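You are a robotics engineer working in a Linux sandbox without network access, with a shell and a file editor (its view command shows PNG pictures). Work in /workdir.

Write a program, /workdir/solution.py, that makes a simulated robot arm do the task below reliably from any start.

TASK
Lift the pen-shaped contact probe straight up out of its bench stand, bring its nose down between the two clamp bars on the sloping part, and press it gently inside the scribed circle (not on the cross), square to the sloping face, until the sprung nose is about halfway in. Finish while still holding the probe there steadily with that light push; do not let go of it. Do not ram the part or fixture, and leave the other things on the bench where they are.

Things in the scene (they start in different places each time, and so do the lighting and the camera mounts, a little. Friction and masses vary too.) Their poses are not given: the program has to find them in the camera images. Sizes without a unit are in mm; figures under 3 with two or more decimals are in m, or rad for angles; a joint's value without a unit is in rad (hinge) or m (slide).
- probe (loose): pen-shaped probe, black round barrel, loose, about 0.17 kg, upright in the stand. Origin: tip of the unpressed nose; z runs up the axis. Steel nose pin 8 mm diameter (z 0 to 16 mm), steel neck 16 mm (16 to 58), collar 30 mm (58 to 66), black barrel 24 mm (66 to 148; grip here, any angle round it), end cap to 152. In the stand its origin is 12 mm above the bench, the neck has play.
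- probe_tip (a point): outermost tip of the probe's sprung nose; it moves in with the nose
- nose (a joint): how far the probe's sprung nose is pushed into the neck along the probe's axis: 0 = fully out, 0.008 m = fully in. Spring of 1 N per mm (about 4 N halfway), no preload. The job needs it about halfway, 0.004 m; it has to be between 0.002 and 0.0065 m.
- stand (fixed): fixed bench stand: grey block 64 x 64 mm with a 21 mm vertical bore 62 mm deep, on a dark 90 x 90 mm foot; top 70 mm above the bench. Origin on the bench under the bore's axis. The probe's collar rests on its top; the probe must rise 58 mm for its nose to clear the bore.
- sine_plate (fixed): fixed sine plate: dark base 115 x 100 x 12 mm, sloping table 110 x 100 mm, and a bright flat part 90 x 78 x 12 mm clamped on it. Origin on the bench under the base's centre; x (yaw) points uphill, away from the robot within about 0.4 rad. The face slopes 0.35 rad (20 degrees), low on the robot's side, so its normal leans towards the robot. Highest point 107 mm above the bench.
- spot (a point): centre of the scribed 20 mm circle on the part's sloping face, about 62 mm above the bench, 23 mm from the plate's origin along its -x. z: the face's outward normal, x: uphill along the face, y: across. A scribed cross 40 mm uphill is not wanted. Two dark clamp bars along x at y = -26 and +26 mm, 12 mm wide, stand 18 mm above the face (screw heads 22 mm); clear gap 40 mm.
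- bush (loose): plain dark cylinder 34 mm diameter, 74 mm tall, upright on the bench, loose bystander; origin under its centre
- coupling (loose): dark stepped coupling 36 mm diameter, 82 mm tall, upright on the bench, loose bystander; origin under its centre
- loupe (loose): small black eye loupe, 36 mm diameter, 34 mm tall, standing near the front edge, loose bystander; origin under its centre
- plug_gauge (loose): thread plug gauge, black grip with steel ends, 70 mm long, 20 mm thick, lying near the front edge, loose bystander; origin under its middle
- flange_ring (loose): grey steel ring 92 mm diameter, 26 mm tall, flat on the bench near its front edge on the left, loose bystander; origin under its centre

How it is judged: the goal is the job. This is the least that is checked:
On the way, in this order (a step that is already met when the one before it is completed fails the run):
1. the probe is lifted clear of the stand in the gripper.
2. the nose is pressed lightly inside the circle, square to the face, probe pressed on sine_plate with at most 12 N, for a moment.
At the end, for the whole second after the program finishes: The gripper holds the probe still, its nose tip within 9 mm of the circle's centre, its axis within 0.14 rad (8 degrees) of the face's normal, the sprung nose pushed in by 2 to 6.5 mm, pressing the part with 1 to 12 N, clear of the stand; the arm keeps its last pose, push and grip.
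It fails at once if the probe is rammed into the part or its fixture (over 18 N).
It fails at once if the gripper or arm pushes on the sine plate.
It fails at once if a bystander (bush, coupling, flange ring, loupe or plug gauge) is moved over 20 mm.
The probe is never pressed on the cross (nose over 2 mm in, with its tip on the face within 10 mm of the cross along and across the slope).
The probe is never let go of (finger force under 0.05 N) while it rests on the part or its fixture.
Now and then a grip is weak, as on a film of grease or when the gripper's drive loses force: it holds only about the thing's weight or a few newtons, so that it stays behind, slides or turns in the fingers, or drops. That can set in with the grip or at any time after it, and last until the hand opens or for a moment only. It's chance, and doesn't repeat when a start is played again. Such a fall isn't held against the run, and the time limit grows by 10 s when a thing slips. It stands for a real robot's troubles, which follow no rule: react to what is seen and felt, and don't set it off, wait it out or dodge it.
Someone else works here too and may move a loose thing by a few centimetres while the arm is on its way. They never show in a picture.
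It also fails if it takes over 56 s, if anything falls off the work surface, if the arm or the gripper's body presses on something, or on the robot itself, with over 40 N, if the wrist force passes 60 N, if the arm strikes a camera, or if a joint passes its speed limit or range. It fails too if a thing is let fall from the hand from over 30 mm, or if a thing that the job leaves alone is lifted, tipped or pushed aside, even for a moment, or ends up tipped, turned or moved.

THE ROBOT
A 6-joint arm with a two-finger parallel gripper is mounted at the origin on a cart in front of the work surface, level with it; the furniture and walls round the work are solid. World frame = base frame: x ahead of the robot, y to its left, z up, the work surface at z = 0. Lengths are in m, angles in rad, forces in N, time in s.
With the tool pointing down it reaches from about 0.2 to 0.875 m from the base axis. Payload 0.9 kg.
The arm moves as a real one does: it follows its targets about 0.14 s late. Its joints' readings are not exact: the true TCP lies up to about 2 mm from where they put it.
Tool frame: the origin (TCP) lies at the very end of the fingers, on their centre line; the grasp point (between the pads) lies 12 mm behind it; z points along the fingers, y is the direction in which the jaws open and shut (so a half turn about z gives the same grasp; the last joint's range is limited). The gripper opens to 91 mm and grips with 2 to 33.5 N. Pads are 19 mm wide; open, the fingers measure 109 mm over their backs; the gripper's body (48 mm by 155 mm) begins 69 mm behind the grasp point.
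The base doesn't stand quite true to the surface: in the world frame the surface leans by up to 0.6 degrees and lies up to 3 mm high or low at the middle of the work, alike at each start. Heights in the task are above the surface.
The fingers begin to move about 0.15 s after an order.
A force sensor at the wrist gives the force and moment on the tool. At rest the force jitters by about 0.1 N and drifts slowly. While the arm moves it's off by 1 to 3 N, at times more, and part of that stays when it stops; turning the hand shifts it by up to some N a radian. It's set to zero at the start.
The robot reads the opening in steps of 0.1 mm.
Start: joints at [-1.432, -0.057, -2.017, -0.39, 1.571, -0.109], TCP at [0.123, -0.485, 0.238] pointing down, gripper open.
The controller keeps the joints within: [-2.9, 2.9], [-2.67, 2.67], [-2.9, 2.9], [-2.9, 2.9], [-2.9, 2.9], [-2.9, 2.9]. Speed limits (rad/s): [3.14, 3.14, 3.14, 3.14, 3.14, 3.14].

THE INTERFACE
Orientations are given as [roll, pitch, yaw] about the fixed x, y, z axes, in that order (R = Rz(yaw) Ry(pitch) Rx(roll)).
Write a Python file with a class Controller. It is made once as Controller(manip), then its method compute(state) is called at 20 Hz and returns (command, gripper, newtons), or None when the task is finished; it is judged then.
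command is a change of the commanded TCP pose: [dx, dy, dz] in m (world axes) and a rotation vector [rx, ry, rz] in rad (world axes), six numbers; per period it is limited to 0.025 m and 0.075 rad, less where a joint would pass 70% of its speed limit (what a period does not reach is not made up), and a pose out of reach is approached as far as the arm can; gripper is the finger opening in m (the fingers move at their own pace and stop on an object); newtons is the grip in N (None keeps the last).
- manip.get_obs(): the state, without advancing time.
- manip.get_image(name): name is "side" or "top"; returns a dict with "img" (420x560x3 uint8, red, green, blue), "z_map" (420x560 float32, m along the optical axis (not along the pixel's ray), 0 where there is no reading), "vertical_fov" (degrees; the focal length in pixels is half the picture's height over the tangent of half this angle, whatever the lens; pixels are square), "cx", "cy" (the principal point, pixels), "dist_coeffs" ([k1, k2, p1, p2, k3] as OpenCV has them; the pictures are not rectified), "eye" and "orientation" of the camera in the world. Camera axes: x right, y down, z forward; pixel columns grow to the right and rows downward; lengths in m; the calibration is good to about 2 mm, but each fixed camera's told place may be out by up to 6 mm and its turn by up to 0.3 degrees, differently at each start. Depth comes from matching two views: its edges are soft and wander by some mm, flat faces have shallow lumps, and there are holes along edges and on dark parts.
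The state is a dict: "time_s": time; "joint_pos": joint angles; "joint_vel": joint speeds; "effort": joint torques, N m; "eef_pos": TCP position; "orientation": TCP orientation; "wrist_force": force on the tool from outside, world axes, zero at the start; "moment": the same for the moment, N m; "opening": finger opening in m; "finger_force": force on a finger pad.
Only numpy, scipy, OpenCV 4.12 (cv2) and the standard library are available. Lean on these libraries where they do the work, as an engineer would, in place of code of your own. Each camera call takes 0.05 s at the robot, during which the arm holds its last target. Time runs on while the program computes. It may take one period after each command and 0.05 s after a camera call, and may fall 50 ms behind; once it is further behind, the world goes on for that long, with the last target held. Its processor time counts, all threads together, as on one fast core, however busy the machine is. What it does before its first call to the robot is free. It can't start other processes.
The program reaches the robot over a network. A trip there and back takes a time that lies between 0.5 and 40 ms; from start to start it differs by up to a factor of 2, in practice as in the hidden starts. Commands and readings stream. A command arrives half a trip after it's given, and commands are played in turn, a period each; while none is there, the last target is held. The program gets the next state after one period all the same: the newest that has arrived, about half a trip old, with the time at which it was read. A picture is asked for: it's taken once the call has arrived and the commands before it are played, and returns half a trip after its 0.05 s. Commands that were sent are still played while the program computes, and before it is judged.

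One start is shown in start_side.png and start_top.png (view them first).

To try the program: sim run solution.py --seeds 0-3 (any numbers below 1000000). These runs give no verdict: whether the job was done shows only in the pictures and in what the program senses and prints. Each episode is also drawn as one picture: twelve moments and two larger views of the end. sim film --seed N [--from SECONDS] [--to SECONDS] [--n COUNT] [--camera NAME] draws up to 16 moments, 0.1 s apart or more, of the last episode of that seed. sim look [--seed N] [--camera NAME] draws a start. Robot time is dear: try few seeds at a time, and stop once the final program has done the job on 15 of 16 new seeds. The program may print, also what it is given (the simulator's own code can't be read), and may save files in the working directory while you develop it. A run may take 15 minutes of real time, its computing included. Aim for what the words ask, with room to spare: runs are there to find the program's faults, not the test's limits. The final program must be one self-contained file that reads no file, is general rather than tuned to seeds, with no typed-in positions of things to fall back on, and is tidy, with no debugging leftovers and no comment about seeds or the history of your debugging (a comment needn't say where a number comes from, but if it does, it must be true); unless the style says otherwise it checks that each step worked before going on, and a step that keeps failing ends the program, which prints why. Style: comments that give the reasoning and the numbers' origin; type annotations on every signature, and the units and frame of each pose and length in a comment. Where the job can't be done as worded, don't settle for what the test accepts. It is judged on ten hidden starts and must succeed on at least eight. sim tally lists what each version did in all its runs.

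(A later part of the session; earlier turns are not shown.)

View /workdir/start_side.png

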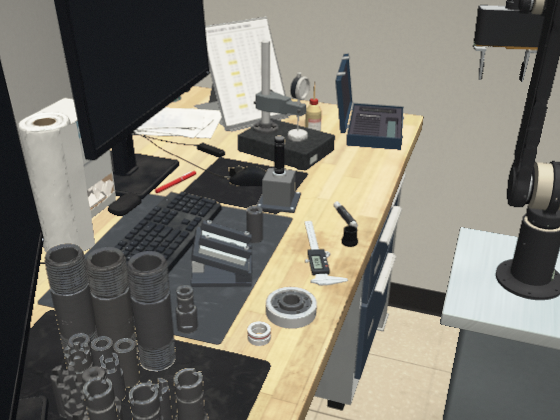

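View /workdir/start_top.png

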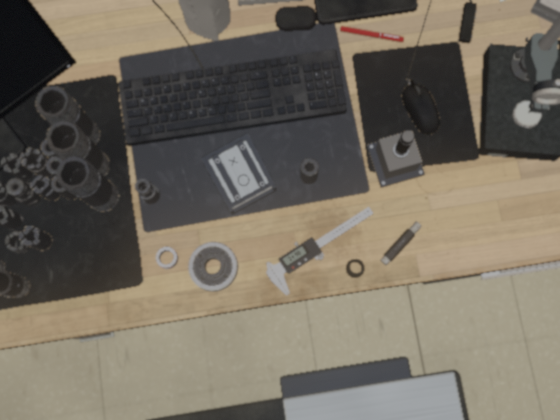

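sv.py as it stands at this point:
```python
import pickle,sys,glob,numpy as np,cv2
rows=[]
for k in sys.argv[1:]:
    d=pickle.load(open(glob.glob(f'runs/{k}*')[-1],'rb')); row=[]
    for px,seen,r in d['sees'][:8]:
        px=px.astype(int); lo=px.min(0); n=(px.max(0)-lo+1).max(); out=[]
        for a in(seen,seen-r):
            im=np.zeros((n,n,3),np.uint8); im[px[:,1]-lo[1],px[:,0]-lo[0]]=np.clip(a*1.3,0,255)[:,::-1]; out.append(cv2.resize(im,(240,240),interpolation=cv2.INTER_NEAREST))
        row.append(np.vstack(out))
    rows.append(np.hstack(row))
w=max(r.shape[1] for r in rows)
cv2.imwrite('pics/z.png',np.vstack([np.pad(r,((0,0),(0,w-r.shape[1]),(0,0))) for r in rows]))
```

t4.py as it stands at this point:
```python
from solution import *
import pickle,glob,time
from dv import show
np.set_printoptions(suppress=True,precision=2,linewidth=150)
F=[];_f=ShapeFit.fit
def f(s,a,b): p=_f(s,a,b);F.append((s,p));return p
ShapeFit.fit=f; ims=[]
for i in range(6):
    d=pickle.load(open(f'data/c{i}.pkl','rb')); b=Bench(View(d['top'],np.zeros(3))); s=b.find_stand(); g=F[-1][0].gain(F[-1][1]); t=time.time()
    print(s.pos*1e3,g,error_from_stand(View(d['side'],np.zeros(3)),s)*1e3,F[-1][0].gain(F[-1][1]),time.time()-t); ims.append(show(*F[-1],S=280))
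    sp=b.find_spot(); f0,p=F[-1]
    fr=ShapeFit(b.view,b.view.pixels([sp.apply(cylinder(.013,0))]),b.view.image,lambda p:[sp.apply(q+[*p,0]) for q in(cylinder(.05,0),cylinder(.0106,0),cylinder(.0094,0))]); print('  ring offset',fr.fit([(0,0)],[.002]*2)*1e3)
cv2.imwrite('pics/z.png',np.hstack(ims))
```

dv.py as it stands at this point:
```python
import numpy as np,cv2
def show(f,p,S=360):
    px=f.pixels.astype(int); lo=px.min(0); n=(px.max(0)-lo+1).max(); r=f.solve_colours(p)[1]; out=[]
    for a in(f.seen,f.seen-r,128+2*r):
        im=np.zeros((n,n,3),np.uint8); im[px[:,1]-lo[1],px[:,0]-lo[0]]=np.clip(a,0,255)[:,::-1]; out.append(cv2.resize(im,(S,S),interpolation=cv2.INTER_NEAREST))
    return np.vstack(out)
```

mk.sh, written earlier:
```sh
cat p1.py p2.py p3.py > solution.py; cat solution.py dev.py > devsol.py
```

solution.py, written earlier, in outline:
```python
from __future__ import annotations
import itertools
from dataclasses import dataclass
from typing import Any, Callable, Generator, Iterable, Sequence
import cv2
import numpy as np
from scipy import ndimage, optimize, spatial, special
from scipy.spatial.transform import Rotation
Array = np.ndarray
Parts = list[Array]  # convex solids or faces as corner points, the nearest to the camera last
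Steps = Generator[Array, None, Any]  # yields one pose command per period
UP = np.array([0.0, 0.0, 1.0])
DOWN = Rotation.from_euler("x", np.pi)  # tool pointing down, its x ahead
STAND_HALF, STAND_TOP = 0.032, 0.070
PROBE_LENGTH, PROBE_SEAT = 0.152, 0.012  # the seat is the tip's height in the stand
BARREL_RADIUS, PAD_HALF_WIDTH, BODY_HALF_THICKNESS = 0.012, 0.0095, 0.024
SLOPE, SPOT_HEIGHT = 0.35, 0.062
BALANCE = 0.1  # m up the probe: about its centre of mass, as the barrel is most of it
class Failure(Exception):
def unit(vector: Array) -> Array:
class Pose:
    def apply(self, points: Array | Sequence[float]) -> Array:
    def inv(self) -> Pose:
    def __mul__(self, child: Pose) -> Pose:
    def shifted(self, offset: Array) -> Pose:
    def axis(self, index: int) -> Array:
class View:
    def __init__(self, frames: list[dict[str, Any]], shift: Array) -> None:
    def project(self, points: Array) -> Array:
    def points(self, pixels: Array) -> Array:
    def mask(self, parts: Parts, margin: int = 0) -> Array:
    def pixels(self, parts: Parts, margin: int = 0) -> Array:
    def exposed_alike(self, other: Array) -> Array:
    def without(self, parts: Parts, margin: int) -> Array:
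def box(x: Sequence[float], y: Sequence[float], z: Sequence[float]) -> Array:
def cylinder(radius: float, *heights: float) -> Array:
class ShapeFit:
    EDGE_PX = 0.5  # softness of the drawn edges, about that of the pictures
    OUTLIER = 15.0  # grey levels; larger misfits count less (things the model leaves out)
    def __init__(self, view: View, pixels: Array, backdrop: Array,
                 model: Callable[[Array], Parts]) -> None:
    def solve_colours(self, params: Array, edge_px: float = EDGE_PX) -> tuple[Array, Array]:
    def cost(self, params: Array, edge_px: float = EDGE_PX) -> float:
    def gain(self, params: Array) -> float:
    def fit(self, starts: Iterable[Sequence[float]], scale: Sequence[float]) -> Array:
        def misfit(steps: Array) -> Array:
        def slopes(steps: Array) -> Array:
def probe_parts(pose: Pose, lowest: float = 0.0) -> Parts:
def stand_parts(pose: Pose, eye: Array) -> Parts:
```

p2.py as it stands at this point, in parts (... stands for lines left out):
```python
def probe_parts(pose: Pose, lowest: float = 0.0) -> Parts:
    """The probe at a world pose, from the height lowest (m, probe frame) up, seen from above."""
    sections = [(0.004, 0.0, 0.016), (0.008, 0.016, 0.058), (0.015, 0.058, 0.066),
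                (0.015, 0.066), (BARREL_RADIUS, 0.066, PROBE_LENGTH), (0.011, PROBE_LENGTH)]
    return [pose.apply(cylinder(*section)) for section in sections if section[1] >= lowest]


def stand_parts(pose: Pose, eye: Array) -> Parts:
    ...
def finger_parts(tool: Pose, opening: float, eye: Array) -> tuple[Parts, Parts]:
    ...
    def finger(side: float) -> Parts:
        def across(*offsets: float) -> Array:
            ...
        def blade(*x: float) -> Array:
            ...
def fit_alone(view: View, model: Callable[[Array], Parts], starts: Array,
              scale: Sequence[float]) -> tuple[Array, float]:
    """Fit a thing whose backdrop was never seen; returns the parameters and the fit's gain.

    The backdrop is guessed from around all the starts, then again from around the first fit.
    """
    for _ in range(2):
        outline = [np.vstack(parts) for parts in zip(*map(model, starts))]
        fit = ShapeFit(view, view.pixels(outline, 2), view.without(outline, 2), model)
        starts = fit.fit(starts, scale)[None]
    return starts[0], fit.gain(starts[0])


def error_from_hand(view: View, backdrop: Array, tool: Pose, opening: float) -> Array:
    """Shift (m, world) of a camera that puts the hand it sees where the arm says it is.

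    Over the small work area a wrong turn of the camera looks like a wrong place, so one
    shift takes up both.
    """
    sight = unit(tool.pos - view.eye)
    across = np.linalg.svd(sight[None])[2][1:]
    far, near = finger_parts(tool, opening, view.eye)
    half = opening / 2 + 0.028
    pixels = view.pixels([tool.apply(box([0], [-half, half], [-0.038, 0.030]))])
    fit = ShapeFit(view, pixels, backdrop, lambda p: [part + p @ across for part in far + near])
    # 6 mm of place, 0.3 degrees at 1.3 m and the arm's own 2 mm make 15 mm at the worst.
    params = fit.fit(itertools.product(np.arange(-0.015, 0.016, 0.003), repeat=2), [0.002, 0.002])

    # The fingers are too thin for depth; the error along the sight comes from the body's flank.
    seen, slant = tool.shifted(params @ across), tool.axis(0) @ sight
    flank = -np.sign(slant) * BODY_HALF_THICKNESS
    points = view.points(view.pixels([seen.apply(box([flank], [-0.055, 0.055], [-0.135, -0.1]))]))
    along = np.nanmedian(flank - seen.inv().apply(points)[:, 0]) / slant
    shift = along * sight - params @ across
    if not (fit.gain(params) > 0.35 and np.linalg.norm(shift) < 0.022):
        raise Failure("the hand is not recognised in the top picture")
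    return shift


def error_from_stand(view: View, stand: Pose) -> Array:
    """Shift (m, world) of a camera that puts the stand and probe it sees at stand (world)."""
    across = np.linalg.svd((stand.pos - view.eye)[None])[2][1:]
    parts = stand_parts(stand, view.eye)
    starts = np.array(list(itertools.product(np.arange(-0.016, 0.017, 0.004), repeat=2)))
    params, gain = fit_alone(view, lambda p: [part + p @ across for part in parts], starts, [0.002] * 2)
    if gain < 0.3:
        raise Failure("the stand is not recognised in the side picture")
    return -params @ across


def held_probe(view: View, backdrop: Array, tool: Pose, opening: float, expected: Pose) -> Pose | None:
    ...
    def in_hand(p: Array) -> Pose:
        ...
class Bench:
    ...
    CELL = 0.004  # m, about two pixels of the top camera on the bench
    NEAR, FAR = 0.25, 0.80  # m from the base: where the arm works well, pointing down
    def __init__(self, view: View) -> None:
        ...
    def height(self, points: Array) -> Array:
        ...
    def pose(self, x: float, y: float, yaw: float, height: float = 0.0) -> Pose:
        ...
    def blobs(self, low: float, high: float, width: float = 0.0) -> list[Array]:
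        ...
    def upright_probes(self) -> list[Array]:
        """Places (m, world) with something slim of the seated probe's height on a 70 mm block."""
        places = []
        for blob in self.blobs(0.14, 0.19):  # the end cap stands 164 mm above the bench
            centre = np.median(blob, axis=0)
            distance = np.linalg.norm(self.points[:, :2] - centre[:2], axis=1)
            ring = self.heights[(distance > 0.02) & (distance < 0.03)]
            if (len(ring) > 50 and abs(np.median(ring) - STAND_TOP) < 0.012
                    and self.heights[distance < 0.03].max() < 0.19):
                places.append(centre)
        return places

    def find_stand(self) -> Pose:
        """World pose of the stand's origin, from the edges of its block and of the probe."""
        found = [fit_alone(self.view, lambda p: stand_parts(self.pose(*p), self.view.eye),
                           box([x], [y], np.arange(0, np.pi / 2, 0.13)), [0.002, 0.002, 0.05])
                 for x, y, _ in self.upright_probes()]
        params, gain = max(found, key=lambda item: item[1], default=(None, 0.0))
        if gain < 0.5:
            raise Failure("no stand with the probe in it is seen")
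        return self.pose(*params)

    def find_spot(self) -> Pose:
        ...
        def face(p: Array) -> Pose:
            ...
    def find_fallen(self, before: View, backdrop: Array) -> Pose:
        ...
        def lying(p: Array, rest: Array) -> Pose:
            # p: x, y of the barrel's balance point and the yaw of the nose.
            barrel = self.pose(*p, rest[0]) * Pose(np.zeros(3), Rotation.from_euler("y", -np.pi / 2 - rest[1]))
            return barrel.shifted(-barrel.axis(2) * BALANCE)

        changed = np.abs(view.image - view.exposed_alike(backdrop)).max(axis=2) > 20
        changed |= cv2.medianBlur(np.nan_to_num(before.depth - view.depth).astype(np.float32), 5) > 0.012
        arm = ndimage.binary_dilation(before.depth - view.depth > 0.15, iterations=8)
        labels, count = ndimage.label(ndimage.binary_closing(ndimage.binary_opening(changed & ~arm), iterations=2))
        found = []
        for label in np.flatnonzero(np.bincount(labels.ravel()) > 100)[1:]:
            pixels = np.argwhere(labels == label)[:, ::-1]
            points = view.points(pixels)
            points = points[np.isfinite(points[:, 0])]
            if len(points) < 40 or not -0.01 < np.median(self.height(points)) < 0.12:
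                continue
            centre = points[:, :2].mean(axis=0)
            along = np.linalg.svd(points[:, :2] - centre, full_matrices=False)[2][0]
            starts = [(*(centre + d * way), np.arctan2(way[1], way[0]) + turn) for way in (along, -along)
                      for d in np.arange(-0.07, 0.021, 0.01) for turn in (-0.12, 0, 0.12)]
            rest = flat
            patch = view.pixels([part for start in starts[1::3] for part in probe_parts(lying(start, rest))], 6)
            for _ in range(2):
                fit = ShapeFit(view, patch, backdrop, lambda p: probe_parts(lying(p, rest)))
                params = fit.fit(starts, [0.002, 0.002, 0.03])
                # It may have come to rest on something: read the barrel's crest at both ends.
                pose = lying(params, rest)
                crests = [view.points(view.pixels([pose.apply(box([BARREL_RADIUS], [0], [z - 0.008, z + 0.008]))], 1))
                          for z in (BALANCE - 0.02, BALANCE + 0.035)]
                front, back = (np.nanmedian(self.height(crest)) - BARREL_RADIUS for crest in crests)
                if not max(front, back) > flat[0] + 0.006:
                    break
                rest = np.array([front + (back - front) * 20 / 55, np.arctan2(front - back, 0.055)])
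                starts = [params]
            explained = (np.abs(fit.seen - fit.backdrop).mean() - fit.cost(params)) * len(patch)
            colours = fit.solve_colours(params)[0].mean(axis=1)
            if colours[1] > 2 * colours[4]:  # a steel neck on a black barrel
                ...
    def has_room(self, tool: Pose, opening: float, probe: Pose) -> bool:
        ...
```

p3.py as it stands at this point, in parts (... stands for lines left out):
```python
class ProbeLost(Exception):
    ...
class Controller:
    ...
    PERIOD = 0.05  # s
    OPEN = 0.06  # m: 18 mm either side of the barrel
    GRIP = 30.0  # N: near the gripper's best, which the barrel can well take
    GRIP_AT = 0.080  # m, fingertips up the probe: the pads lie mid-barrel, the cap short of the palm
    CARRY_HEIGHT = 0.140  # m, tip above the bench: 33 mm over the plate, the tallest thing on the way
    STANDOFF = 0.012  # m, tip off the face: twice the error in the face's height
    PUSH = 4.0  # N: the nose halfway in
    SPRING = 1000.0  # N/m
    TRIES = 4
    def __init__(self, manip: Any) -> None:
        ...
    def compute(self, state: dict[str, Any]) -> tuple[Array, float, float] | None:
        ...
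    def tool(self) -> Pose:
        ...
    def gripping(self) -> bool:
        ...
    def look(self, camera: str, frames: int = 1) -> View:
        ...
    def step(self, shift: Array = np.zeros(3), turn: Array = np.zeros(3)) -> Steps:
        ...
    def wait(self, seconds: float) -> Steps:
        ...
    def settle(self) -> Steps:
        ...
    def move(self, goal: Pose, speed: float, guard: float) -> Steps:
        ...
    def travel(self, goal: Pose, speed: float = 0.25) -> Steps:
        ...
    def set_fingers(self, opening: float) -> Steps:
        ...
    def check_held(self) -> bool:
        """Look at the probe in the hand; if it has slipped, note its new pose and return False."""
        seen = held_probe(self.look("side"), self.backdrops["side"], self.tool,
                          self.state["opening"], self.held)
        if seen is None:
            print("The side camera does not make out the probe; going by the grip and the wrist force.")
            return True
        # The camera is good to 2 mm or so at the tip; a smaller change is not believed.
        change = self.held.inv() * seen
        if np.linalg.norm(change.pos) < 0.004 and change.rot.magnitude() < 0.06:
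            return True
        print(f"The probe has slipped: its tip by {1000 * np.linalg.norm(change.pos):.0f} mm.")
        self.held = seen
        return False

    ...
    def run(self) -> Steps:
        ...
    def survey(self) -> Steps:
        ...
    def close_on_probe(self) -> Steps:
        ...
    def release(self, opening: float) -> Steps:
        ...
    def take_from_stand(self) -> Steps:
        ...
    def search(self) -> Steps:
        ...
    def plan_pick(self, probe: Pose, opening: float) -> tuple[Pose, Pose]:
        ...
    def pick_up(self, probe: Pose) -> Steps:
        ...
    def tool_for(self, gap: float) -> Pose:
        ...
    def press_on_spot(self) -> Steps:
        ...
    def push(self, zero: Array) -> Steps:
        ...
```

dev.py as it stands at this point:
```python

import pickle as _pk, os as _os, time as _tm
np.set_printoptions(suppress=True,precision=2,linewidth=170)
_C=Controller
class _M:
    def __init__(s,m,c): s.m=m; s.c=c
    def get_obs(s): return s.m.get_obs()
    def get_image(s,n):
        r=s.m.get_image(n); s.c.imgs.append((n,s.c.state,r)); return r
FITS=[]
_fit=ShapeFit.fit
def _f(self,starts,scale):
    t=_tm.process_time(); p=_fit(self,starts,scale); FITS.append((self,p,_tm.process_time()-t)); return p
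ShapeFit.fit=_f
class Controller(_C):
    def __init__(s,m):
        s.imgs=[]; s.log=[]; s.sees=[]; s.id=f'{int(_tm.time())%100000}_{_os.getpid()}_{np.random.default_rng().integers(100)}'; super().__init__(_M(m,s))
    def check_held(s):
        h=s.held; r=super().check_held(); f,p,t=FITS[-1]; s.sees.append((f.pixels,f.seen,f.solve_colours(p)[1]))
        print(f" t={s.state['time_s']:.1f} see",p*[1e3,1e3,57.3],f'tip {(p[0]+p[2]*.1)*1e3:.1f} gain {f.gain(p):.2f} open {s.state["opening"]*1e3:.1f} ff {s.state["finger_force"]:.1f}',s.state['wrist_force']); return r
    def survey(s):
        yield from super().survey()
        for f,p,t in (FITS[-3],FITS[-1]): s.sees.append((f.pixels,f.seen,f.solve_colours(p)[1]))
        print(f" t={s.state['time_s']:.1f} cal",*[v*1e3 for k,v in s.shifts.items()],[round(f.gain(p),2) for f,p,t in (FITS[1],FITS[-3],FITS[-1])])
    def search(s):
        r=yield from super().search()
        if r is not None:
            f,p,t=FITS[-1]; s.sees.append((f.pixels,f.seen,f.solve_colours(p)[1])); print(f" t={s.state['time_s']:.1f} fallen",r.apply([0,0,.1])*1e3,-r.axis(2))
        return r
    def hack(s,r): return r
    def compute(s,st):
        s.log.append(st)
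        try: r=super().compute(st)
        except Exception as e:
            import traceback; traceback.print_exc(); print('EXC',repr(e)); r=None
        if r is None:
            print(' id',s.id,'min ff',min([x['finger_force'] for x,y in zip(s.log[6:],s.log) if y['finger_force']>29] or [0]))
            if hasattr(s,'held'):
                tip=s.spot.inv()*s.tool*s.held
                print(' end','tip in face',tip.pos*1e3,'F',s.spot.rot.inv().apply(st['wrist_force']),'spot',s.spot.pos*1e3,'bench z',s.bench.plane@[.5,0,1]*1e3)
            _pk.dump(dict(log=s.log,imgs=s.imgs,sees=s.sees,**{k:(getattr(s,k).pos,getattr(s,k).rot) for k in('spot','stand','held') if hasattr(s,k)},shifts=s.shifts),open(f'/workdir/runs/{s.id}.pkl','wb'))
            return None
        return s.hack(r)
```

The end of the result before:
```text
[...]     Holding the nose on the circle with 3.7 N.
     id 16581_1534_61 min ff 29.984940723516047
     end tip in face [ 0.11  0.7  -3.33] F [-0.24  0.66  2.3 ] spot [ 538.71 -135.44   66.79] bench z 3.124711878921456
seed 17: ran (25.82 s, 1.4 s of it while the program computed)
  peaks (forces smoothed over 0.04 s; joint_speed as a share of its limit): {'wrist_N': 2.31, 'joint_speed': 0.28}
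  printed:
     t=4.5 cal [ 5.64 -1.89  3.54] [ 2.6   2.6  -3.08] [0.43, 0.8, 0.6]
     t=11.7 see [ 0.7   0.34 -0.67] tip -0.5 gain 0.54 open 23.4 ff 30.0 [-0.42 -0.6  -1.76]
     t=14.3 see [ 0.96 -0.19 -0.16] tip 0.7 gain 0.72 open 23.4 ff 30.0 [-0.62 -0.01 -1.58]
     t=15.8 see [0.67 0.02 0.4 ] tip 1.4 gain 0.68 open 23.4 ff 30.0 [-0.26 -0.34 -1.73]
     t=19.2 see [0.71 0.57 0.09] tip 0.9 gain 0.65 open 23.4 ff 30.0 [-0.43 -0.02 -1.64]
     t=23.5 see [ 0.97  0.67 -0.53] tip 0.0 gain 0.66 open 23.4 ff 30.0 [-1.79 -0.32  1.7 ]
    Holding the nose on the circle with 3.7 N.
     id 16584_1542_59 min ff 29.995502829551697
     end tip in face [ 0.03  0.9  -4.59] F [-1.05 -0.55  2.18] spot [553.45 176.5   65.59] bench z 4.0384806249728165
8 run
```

```bash
cd /workdir; python3 sv.py 16539_1488 16539_1483 16539_1486 16573
```

View /workdir/pics/z.png

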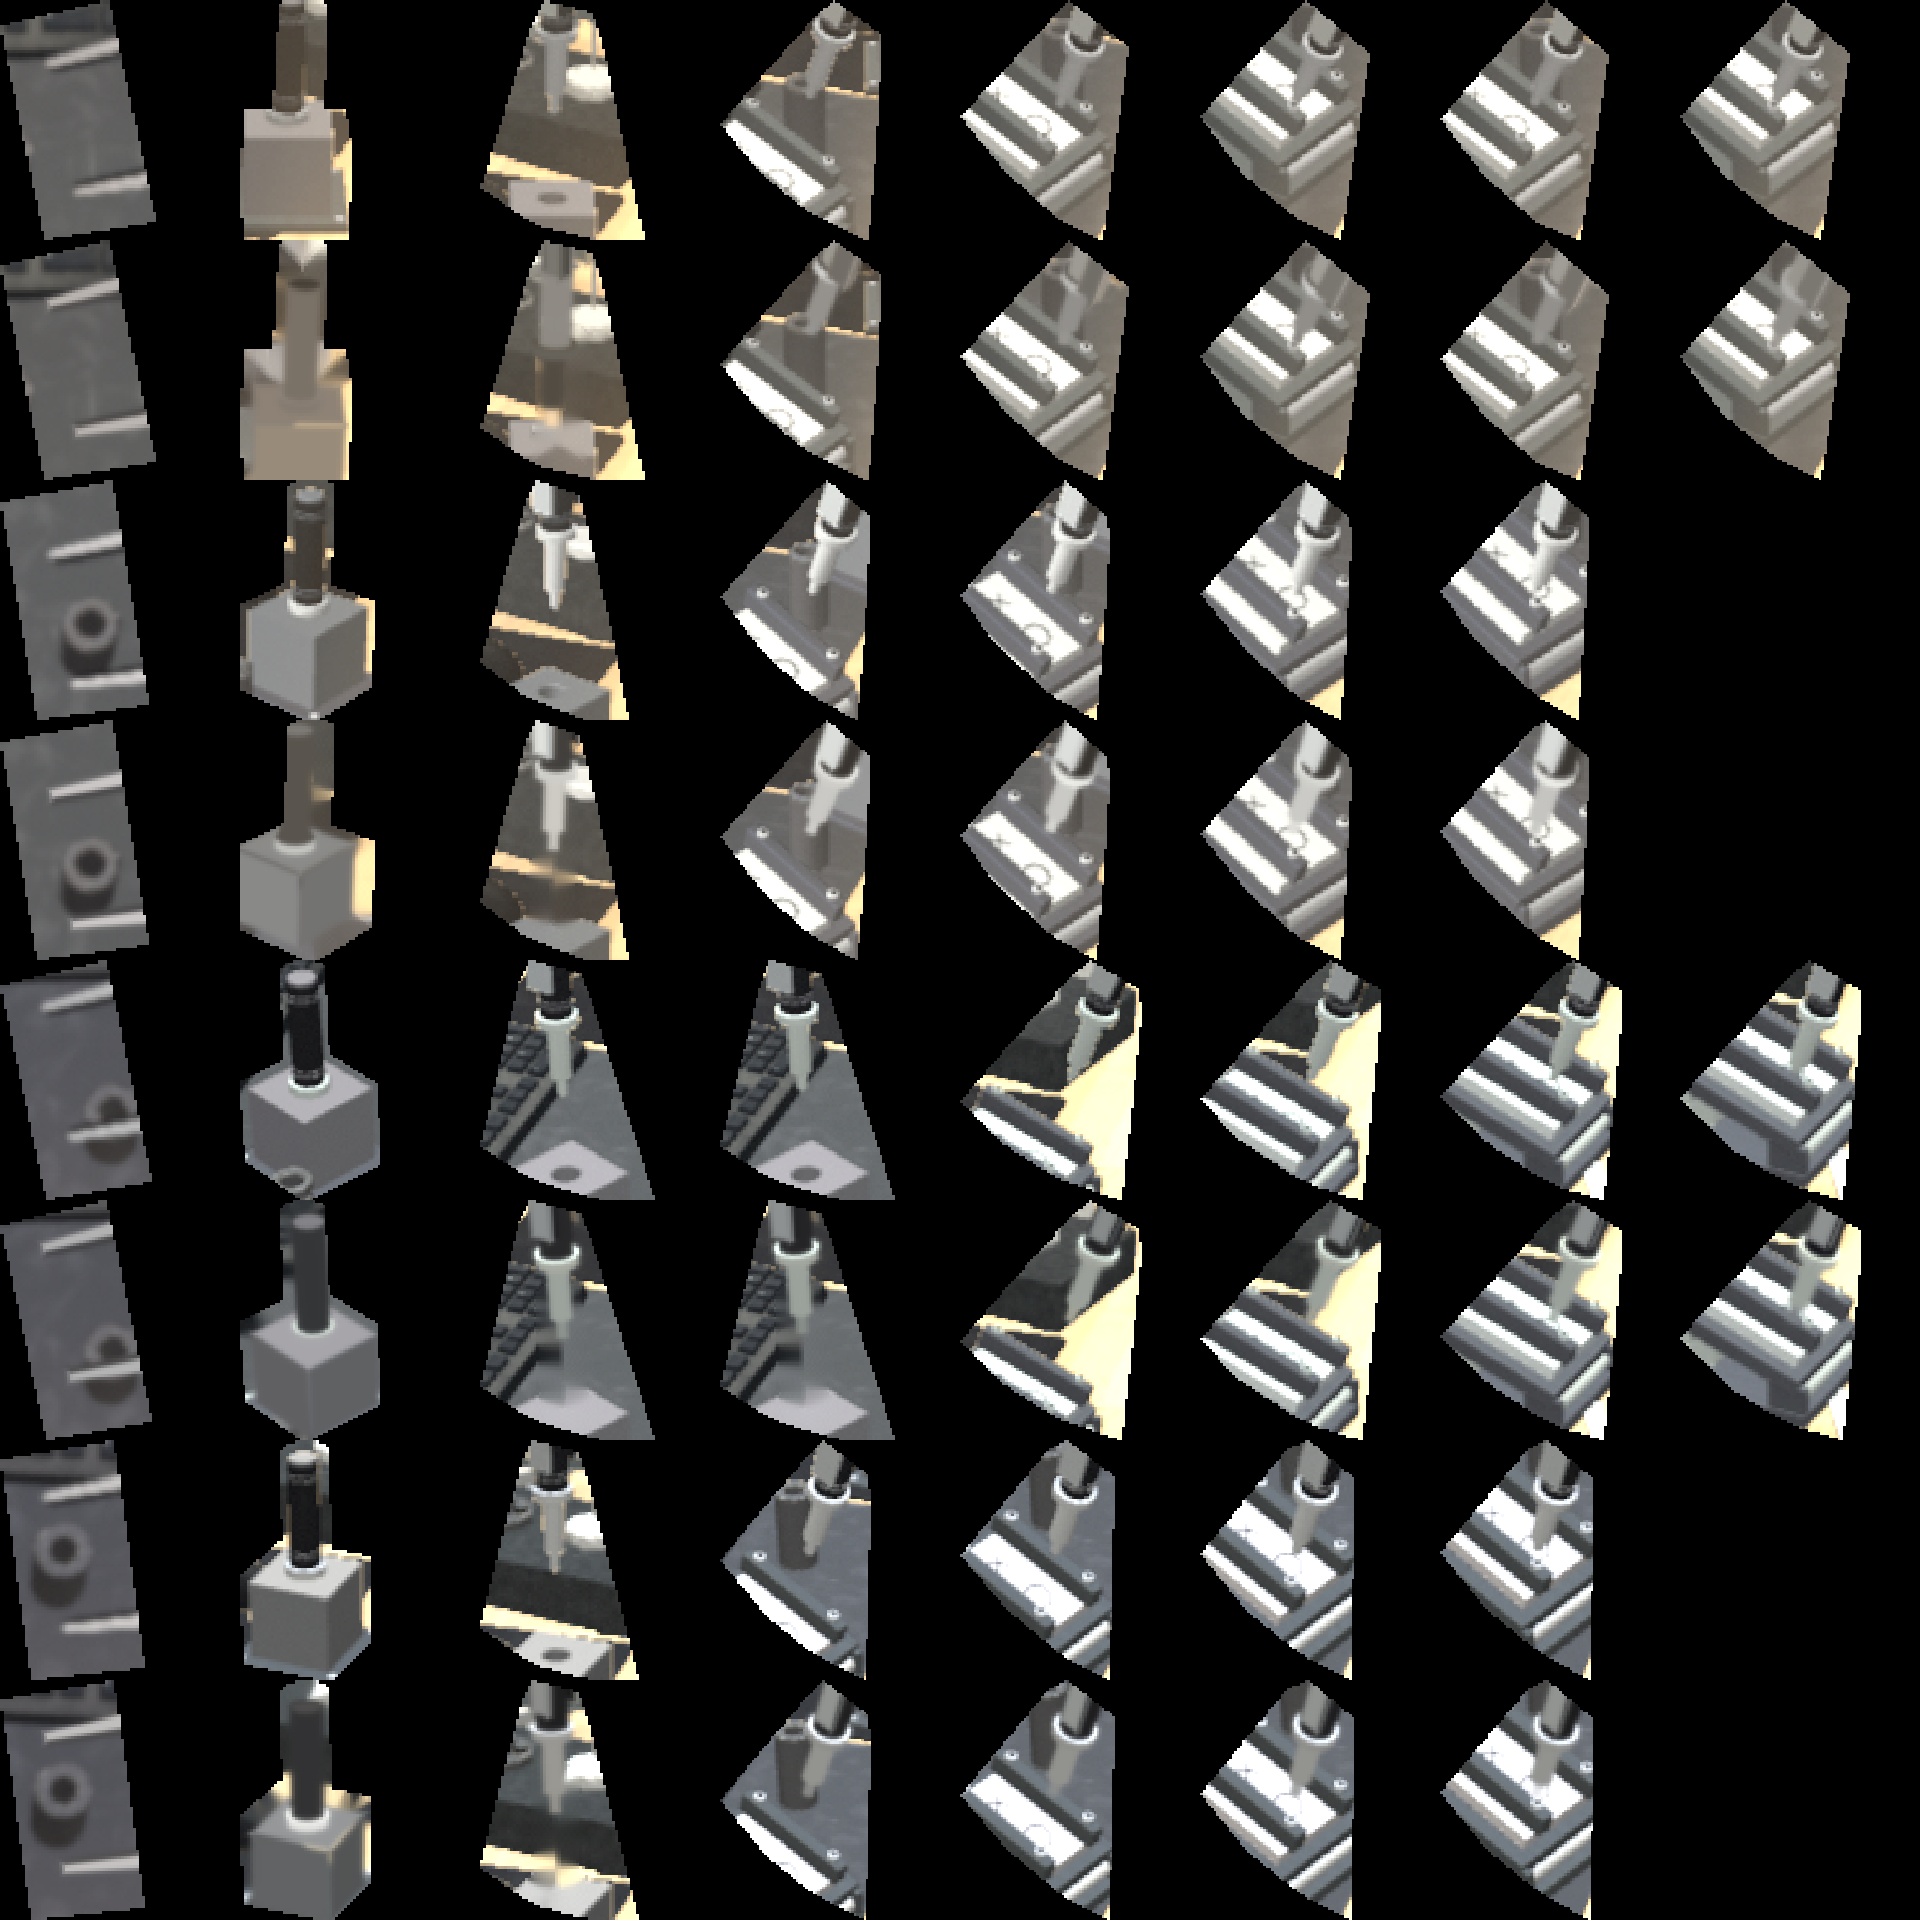

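```bash
cd /workdir; python3 - <<'E'
s=open('p2.py').read()
a=s.index('    """Fit a thing whose backdrop'); b=s.index("def error_from_hand")
s=s[:a]+'''    """Fit a thing whose backdrop was never seen; returns the parameters and the fit's gain.

    The start is chosen by edges alone. After that the backdrop is guessed from the pixels
    just outside the model.
    """
    grey = cv2.GaussianBlur(view.image.mean(axis=2), (0, 0), 0.8)
    down, right = np.gradient(grey)

    def edge_strength(params: Array) -> float:
        hulls = [cv2.convexHull(view.project(part).astype(np.float32))[:, 0] for part in model(params)]
        corners, edges = np.vstack(hulls), np.vstack([np.roll(h, -1, axis=0) - h for h in hulls])
        samples = (corners + np.linspace(0.1, 0.9, 8)[:, None, None] * edges).astype(np.float32)
        gx, gy = (cv2.remap(g, samples, None, cv2.INTER_LINEAR) for g in (right, down))
        lengths = np.linalg.norm(edges, axis=1)
        steps = np.abs(gx * edges[:, 1] - gy * edges[:, 0]) / lengths
        return float((np.sqrt(steps) * lengths).sum())  # the root keeps one glaring edge from winning

    params = max(starts, key=edge_strength)
    for _ in range(2):
        outline = model(params)
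        fit = ShapeFit(view, view.pixels(outline, 2), view.without(outline, 2), model)
        params = fit.fit([params], scale)
    return params, fit.gain(params)


'''+s[b:]
s=s.replace("np.arange(-0.016, 0.017, 0.004), repeat=2","np.arange(-0.016, 0.017, 0.002), repeat=2")
s=s.replace("box([x], [y], np.arange(0, np.pi / 2, 0.13)), [0.002, 0.002, 0.05])\n                 for x, y, _ in","starts + [x, y, 0], [0.002, 0.002, 0.05])\n                 for x, y, _ in")
s=s.replace('''        found = [fit_alone(''','''        offsets = np.arange(-0.006, 0.007, 0.003)  # depth places the end cap to about 5 mm
        starts = box(offsets, offsets, np.arange(0, np.pi / 2, 0.13))
        found = [fit_alone(''')
s=s.replace("if gain < 0.3:","if gain < 0.5:")
open('p2.py','w').write(s)
E
sh mk.sh; python3 t4.py | grep -v ring; cat > t5.py <<'E'
from solution import *
import solution as S,pickle,glob,time,sys
from dv import show
np.set_printoptions(suppress=True,precision=1,linewidth=170)
F=[];_f=ShapeFit.fit
def f(s,a,b): p=_f(s,a,b);F.append((s,p));return p
ShapeFit.fit=f; allp=[]; ims=[]
for fn in sorted(glob.glob('runs/*')):
    d=pickle.load(open(fn,'rb')); I=d['imgs']; t=time.time()
    b=Bench(View([x[2] for x in I[:4]],d['shifts']['top'])); st=b.find_stand(); g=F[-1][0].gain(F[-1][1]); side=View([x[2] for x in I[4:6]],np.zeros(3))
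    sh=error_from_stand(side,st); print(fn,len(b.upright_probes()),round(g,2),(st.pos-d['stand'][0])*1e3 if 'stand' in d else '',sh*1e3,d['shifts']['side']*1e3,round(F[-1][0].gain(F[-1][1]),2),round(time.time()-t,2)); side.eye=side.eye+sh
    bg=side.without(probe_parts(st.shifted(UP*.012),.058),2); out=[]
    for n,s,fr in I[8:]:
        if n!='side': continue
        T=Pose(s['eef_pos'],Rotation.from_euler('xyz',s['orientation'])); held_probe(View([fr],sh),bg,T,s['opening'],Pose(UP*.08,DOWN).inv()); ff,p=F[-1]
        out.append([(p[0]+p[2]*.1)*1e3,p[1]*1e3,p[2]*57.3,ff.gain(p)*10])
        if abs(p[1])>.0028: ims.append(show(ff,p,S=400))
    print(np.array(out).T); allp+=out
print(np.mean(allp,0),np.std(allp,0))
if ims: cv2.imwrite('pics/z.png',np.hstack(ims[:5]))
E
python3 t5.py
```

View /workdir/pics/z.png

```text
[564.33 -79.84   7.55] 0.8599631780411868 [-2.6  -7.11 10.76] 0.8169535900247247 0.1304776668548584
[530.91 174.4    0.54] 0.8836229857080249 [-1.37  0.5  -1.42] 0.8555355744700527 0.14185261726379395
[552.68 243.58  -1.8 ] 0.8700740151250346 [-0.35  3.7  -4.85] 0.8051949202816997 0.12910938262939453
[576.67 -67.5    4.51] 0.8661055299583534 [ 4.66 -4.91 11.38] 0.7874682180076862 0.11879086494445801
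[573.97 223.97  -0.19] 0.8882646187162093 [-0.6  -1.62  1.78] 0.8149580260674242 0.12181234359741211
[ 554.1  -105.44    2.78] 0.8791435445789431 [-6.31 -2.16  0.25] 0.7995089863453576 0.11909079551696777
runs/16539_1483_18.pkl 1 0.83  [-10.1  -2.   -2. ] [-10.1  -2.1  -1.9] 0.83 0.44
[[ 1.   1.5  1.5  3.  -0.6]
 [ 0.5  2.6  4.9  2.9  5.3]
 [ 0.9  1.5  0.8  2.4 -0.9]
 [ 5.5  6.7  6.9  6.3  6.1]]
runs/16539_1484_89.pkl 1 0.88  [-2.  -2.7  2.3] [-2.  -2.7  2.4] 0.87 0.46
[[-0.3  1.1  1.5  1.4  0.5]
 [-0.3 -0.9 -1.3 -0.8 -0.7]
 [-0.4 -1.  -0.4 -0.5 -1.3]
 [ 4.4  7.3  6.1  5.5  6.3]]
runs/16539_1486_3.pkl 1 0.89  [ 4.2 -0.8  3.5] [ 4.2 -0.8  3.5] 0.78 0.43
[[-1.5 -1.5  0.3  0.  -0.2 -1. ]
 [-4.1  0.1 -0.1 -0.   0.5  0.7]
 [-1.4 -1.3 -1.2 -1.1 -1.2 -1.7]
 [ 4.8  4.9  6.4  6.   6.4  7.1]]
runs/16539_1488_59.pkl 2 0.64  [-1.2 -4.   6.7] [ 6.3 -7.8 17.9] 0.75 0.78
[[ 0.3  2.   1.8  1.4  2.   1.4  1.7  1.5  1.2]
 [ 0.1  1.4  1.3  1.5  1.4  1.5  1.4  1.6  1.6]
 [-0.5 -0.  -0.1 -0.5 -0.1 -0.4 -0.3 -0.3 -0.5]
 [ 4.7  7.   6.7  6.9  6.7  6.9  6.7  6.9  7. ]]
runs/16572_1518_22.pkl 1 0.87  [-4.1 -3.9  3. ] [-4.1 -3.9  3.1] 0.8 0.42
[[-0.9  0.6  0.6  1.   0.7]
 [ 3.2 -1.1 -0.8  0.7 -1.1]
 [-0.4 -0.9 -0.5 -0.3 -0.5]
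 [ 4.8  6.9  7.   6.5  6.7]]
runs/16573_1526_70.pkl 1 0.89  [ 2.5 -3.4  7.4] [ 2.5 -3.4  7.3] 0.77 0.47
[[ 0.2  4.2  5.   3.6  2.9]
 [-0.8 -0.5 -0.1  0.   0.2]
 [-1.6  0.   0.9 -0.3 -0.7]
 [ 4.9  6.2  6.5  6.4  6.7]]
runs/16581_1534_61.pkl 1 0.89  [-3.2 -0.2 -1.4] [-3.2 -0.2 -1.4] 0.85 0.44
[[ 2.2 -0.  -0.1  0.3 -0.5]
 [ 0.8  0.   0.4  0.4  0.4]
 [ 2.4  0.1 -0.2  0.1 -0.3]
 [ 4.   6.6  5.7  5.9  6.3]]
runs/16584_1542_59.pkl 1 0.88  [ 2.6  2.6 -3.1] [ 2.6  2.6 -3.1] 0.77 0.45
[[-0.5  0.6  1.4  0.8 -0. ]
 [ 0.3 -0.2  0.   0.6  0.7]
 [-0.6 -0.2  0.4  0.1 -0.5]
 [ 5.3  7.2  6.8  6.5  6.7]]
[ 0.9  0.5 -0.3  6.2] [1.4 1.6 0.9 0.8]
```

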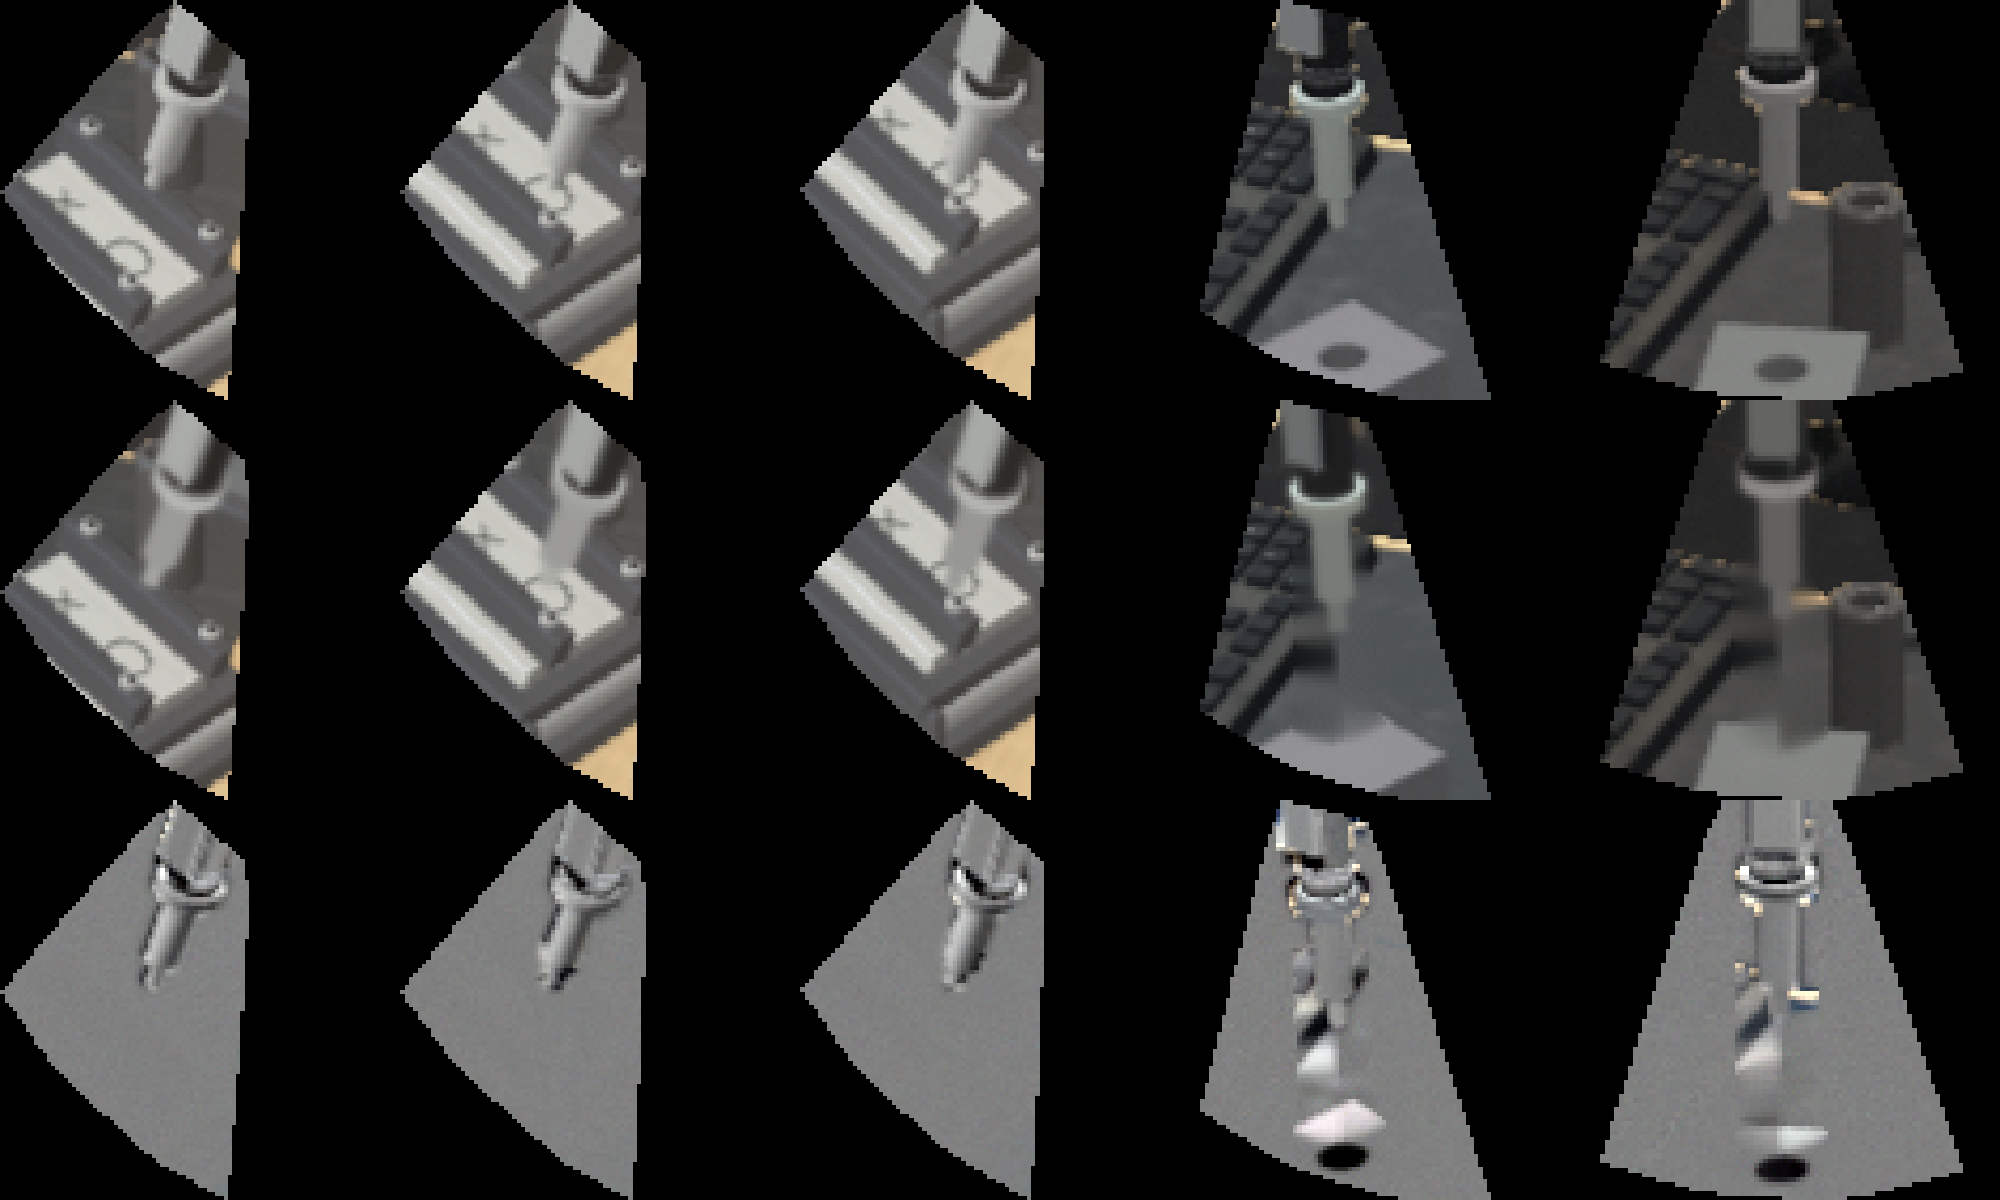

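```bash
cd /workdir; python3 - <<'E'
s=open('p2.py').read()
s=s.replace('''(0.015, 0.058, 0.066),
                (0.015, 0.066), (BARREL''','''(0.015, 0.058, 0.066),
                (BARREL''').replace("colours[1] > 2 * colours[4]","colours[1] > 1.5 * colours[3]")
s=s.replace('''            ring = self.heights[(distance > 0.02) & (distance < 0.03)]
            if (len(ring) > 50 and abs(np.median(ring) - STAND_TOP) < 0.012
                    and self.heights[distance < 0.03].max() < 0.19):
''','''            block, foot = (self.heights[(distance > r) & (distance < r + 0.01)] for r in (0.02, 0.05))
            if (min(len(block), len(foot)) > 50 and abs(np.median(block) - STAND_TOP) < 0.012
                    and np.median(foot) < 0.025 and self.heights[distance < 0.03].max() < 0.19):
''')
open('p2.py','w').write(s)
E
sh mk.sh; python3 t5.py
```

```text
runs/16539_1483_18.pkl 1 0.81  [-10.   -1.9  -2.2] [-10.1  -2.1  -1.9] 0.83 0.44
[[ 1.1  1.5  1.7  2.7 -0.2]
 [ 0.7  2.7  3.1  3.1  2.9]
 [ 0.7  1.3  1.3  2.1 -0.2]
 [ 5.5  6.7  7.   6.4  6.2]]
runs/16539_1484_89.pkl 1 0.87  [-2.  -2.6  2.3] [-2.  -2.7  2.4] 0.84 0.39
[[ 0.5  1.   1.5  1.1  0.4]
 [ 1.5  1.   0.6  1.4  1.1]
 [ 0.3 -1.1 -0.1 -0.9 -1.5]
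 [ 3.8  6.8  5.6  5.1  5.9]]
runs/16539_1486_3.pkl 1 0.88  [ 4.1 -0.8  3.4] [ 4.2 -0.8  3.5] 0.74 0.42
[[-1.6 -1.5  0.2 -0.  -0.4 -1.2]
 [-2.8  1.6  1.5  1.4  2.1  2.2]
 [-1.3 -1.2 -1.  -0.9 -1.4 -1.8]
 [ 4.5  4.7  6.1  5.7  6.   6.8]]
runs/16539_1488_59.pkl 1 0.86  [-1.1 -4.   6.7] [ 6.3 -7.8 17.9] 0.73 0.4
[[ 0.4  2.   1.6  1.3  2.   1.3  1.4  1.3  1.1]
 [ 1.   2.6  3.1  3.2  3.4  3.3  3.2  3.2  3.2]
 [-0.4 -0.  -0.5 -0.6 -0.2 -0.6 -0.8 -0.6 -0.8]
 [ 4.6  6.6  6.3  6.5  6.3  6.5  6.2  6.5  6.6]]
runs/16572_1518_22.pkl 1 0.86  [-4.  -3.8  3.1] [-4.1 -3.9  3.1] 0.77 0.37
[[-1.   0.9  0.9  1.2  1. ]
 [ 0.8  0.3  0.7  0.6  0.4]
 [-0.7 -0.8 -0.2 -0.2 -0.3]
 [ 4.9  6.6  6.8  6.5  6.4]]
runs/16573_1526_70.pkl 1 0.89  [ 2.5 -3.5  7.4] [ 2.5 -3.4  7.3] 0.75 0.38
[[ 0.2  4.2  5.2  3.3  2.9]
 [ 1.   1.9  2.6  2.9  3.5]
 [-1.9 -0.1  0.9 -0.6 -0.7]
 [ 4.6  5.3  5.8  5.8  6.1]]
runs/16581_1534_61.pkl 1 0.88  [-3.2 -0.2 -1.4] [-3.2 -0.2 -1.4] 0.82 0.39
[[ 3.2  1.1 -0.1  0.2 -0.7]
 [ 3.2  2.4  2.8  2.9  2.4]
 [ 3.5  0.6  0.2 -0.1 -0.4]
 [ 3.7  6.   4.9  5.5  5.8]]
runs/16584_1542_59.pkl 1 0.87  [ 2.6  2.7 -3.2] [ 2.6  2.6 -3.1] 0.76 0.39
[[-0.5  0.6  1.4  0.6 -0.1]
 [ 1.2  0.8  1.2  1.9  2.1]
 [-0.8 -0.3  0.5 -0.2 -0.7]
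 [ 5.1  7.1  6.4  6.4  6.5]]
[ 1.   1.9 -0.3  5.9] [1.4 1.2 1.  0.8]
```

```bash
cd /workdir; python3 - <<'E'
s=open('p2.py').read()
s=s.replace('''    sections = [(0.004, 0.0, 0.016), (0.008, 0.016, 0.058), (0.015, 0.058, 0.066),
                (BARREL_RADIUS, 0.066, PROBE_LENGTH), (0.011, PROBE_LENGTH)]''','''    # Radius and heights of nose, neck, collar, barrel and cap. The collar is drawn 2 mm too
    # tall, as its bright top spreads into the black barrel in the pictures.
    sections = [(0.004, 0.0, 0.016), (0.008, 0.016, 0.058), (0.015, 0.058, 0.068),
                (BARREL_RADIUS, 0.068, PROBE_LENGTH), (0.011, PROBE_LENGTH)]''')
open('p2.py','w').write(s)
s=open('p3.py').read()
s=s.replace("good to 2 mm or so at the tip; a smaller change is not believed.","good to 2 or 3 mm at the tip; a change under 5 mm is not believed.").replace("np.linalg.norm(change.pos) < 0.004 and change.rot.magnitude() < 0.06","np.linalg.norm(change.pos) < 0.005 and change.rot.magnitude() < 0.07")
open('p3.py','w').write(s)
s=open('dev.py').read()
s=s.replace("    def hack(s,r): return r\n",'''    t0=None; H=None
    def hack(s,r):
        if s.H is None:
            s.H=open('/workdir/hack.txt').read().split()
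            if s.H: s.dt=np.random.default_rng().uniform(float(s.H[1]),float(s.H[2])); print(' hack',s.H,round(s.dt,2)); s.n=0; s.done=False
        if not s.H: return r
        t=s.state['time_s']
        if s.t0 is None and s.holding: s.t0=t
        if s.t0 is None or t<s.t0+s.dt or s.done: return r
        if r[1]>0: s.done=True; return r
        s.n+=1
        if s.H[0]=='weak': return r[0],r[1],2.0
        if s.n<=int(s.H[3]): return r[0],float(s.H[4]),r[2]
        return r
''').replace("[round(f.gain(p),2) for f,p,t in (FITS[1],FITS[-3],FITS[-1])]","[round(f.gain(p),2) for f,p,t in (FITS[-3],)]")
open('dev.py','w').write(s)
E
sh mk.sh; python3 t5.py | tail -1; mkdir -p old; mv runs/* old; echo "drop 2.6 4.4 8 0.027" > hack.txt; sim run devsol.py --seeds 20-23
```

```text
[ 1.1  0.9 -0.2  5.7] [1.4 1.3 1.  0.8]
seed 20: ran (19.58 s, 0.77 s of it while the program computed)
  peaks (forces smoothed over 0.04 s; joint_speed as a share of its limit): {'wrist_N': 2.57, 'joint_speed': 0.32}
  printed:
     hack ['drop', '2.6', '4.4', '8', '0.027'] 4.25
     t=4.5 cal [ 2.44  5.46 -3.18] [-4.64 -0.   -2.4 ] [0.67]
     t=11.8 see [-0.36  0.29 -0.73] tip -1.6 gain 0.55 open 23.4 ff 30.0 [-0.49 -0.6  -1.96]
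    The probe is not in the hand; looking for it.
    Stopped: the probe was lost and is not seen on the bench
     id 16776_1728_95 min ff 0.0
     end tip in face [-239.83  -61.4   177.04] F [-0.41 -0.59  0.12] spot [ 524.91 -134.03   66.79] bench z 3.1014279726290277
seed 21: ran (41.33 s, 1.96 s of it while the program computed)
  peaks (forces smoothed over 0.04 s; joint_speed as a share of its limit): {'wrist_N': 2.55, 'joint_speed': 0.55}
  printed:
     hack ['drop', '2.6', '4.4', '8', '0.027'] 3.29
     t=4.8 cal [-5.85 -4.09  1.65] [ 4.03 -1.63  5.17] [0.77]
     t=11.9 see [ 0.75  0.31 -0.37] tip 0.1 gain 0.35 open 23.4 ff 30.0 [-0.16  0.01 -1.98]
    The probe is not in the hand; looking for it.
     t=17.8 fallen [369.47 171.64  13.07] [0.87 0.49 0.04]
    The probe has slipped: its tip by 27 mm.
     t=29.9 see [ -1.52  14.96 -10.77] tip -20.3 gain 0.63 open 22.8 ff 30.0 [-0.42 -0.07 -1.75]
    The probe has slipped: its tip by 10 mm.
     t=31.8 see [-1.58 -9.21  1.42] tip 0.9 gain 0.56 open 22.8 ff 30.0 [-0.56 -0.17 -1.53]
     t=35.3 see [-0.21  0.94 -0.62] tip -1.3 gain 0.62 open 22.8 ff 30.0 [-0.39  0.03 -1.7 ]
     t=39.0 see [-0.03  0.5  -0.98] tip -1.7 gain 0.60 open 22.8 ff 30.0 [-1.46 -0.13  1.91]
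    Holding the nose on the circle with 3.9 N.
     id 16776_1727_60 min ff 0.0
     end tip in face [-0.46  1.11 -1.58] F [-0.71 -0.4   2.56] spot [551.67 217.95  64.14] bench z 2.3079143214919005
seed 22: ran (53.65 s, 3.1 s of it while the program computed)
  peaks (forces smoothed over 0.04 s; joint_speed as a share of its limit): {'wrist_N': 2.07, 'joint_speed': 0.48}
  printed:
     hack ['drop', '2.6', '4.4', '8', '0.027'] 3.02
     t=4.6 cal [2.85 4.33 0.34] [ 3.93 -1.84  4.69] [0.78]
     t=12.0 see [ 0.52  1.18 -1.06] tip -1.3 gain 0.42 open 23.4 ff 30.0 [ 0.13  0.01 -1.59]
    The probe is not in the hand; looking for it.
     t=17.1 fallen [375.25 -26.64  17.17] [-0.62 -0.79  0.03]
    The probe has slipped: its tip by 14 mm.
     t=31.3 see [ 0.84  4.39 -7.12] tip -11.6 gain 0.58 open 23.1 ff 30.0 [-0.2  -0.42 -1.24]
    The probe has slipped: its tip by 26 mm.
     t=33.0 see [ 1.38 24.18 -4.8 ] tip -7.0 gain 0.30 open 23.1 ff 30.0 [-0.09 -0.24 -1.18]
    The probe has slipped: its tip by 22 mm.
     t=36.9 see [-3.37  3.62 18.38] tip 28.7 gain 0.47 open 23.1 ff 30.0 [ 0.18 -0.35 -1.11]
    The side camera does not make out the probe; going by the grip and the wrist force.
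     t=38.4 see [  1.9   -4.85 -13.46] tip -21.6 gain 0.11 open 23.1 ff 30.0 [-0.02 -0.36 -1.18]
    The probe has slipped: its tip by 16 mm.
     t=41.8 see [-2.92 15.65  0.31] tip -2.4 gain 0.46 open 23.1 ff 30.0 [-0.02 -0.45 -1.33]
    The probe has slipped: its tip by 20 mm.
     t=42.9 see [  4.76 -20.25 -11.8 ] tip -15.8 gain 0.36 open 23.1 ff 30.0 [-0.05 -0.01 -1.23]
    The probe has slipped: its tip by 16 mm.
     t=46.6 see [-4.85  5.63 15.03] tip 21.4 gain 0.44 open 23.1 ff 30.0 [ 0.22 -0.01 -1.19]
    The side camera does not make out the probe; going by the grip and the wrist force.
     t=47.9 see [  3.76  -6.1  -15.41] tip -23.1 gain 0.12 open 23.1 ff 30.0 [ 0.01 -0.02 -1.58]
    The probe has slipped: its tip by 17 mm.
     t=51.3 see [ 0.59 15.5  -2.76] tip -4.2 gain 0.45 open 23.1 ff 30.0 [-0.01 -0.34 -1.52]
    Stopped: the nose cannot be brought to rest on the circle
     id 16776_1730_97 min ff 0.0
     end tip in face [-0.14  1.03 44.75] F [-0.45 -0.2  -1.19] spot [527.82 -62.72  68.17] bench z 5.360993830193248
seed 23: ran (53.33 s, 3.02 s of it while the program computed)
  peaks (forces smoothed over 0.04 s; joint_speed as a share of its limit): {'wrist_N': 2.44, 'joint_speed': 0.47}
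  printed:
     hack ['drop', '2.6', '4.4', '8', '0.027'] 2.7
     t=4.7 cal [0.9  6.07 1.01] [ 0.29 -2.79  4.95] [0.76]
     t=11.8 see [ 2.04 -0.22 -0.43] tip 1.3 gain 0.50 open 23.4 ff 30.0 [-0.3   0.86 -1.75]
    The probe is not in the hand; looking for it.
     t=16.9 fallen [478.11  60.11  15.78] [ 0.84 -0.54  0.04]
    The probe has slipped: its tip by 16 mm.
     t=28.9 see [-2.78 16.23  1.85] tip 0.4 gain 0.57 open 22.9 ff 30.0 [-0.9   0.35 -1.95]
     t=30.7 see [-1.27  0.81  0.73] tip 0.0 gain 0.58 open 22.9 ff 30.0 [-0.63  0.46 -1.8 ]
     t=34.1 see [-1.9   1.11  0.35] tip -1.3 gain 0.55 open 22.9 ff 30.0 [-1.2   0.38 -0.37]
     t=36.1 see [-1.24  0.85  0.78] tip 0.1 gain 0.57 open 22.9 ff 30.0 [-0.64  0.44 -1.96]
     t=39.5 see [-1.93  1.16  0.43] tip -1.2 gain 0.55 open 22.9 ff 30.0 [-1.19  0.68 -0.58]
     t=41.4 see [-1.36  0.9   0.89] tip 0.2 gain 0.57 open 22.9 ff 30.0 [-0.76  0.68 -1.74]
     t=44.8 see [-1.89  1.08  0.38] tip -1.2 gain 0.55 open 22.9 ff 30.0 [-0.97  0.41 -0.57]
     t=46.7 see [-1.31  0.85  0.81] tip 0.1 gain 0.57 open 22.9 ff 30.0 [-0.52  0.54 -1.87]
     t=50.1 see [-1.88  1.11  0.38] tip -1.2 gain 0.55 open 22.9 ff 30.0 [-1.05  0.52 -0.53]
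    Stopped: the nose cannot be brought to rest on the circle
     id 16776_1732_40 min ff 0.0
     end tip in face [-0.63  0.71 44.86] F [-1.2   0.07 -1.63] spot [546.58 219.03  64.36] bench z 3.2921329513544064
seed 20 drawn, picture: /workdir/pics/film_25_20.png
seed 21 drawn, picture: /workdir/pics/film_25_21.png
seed 22 drawn, picture: /workdir/pics/film_25_22.png
seed 23 drawn, picture: /workdir/pics/film_25_23.png
4 run
```

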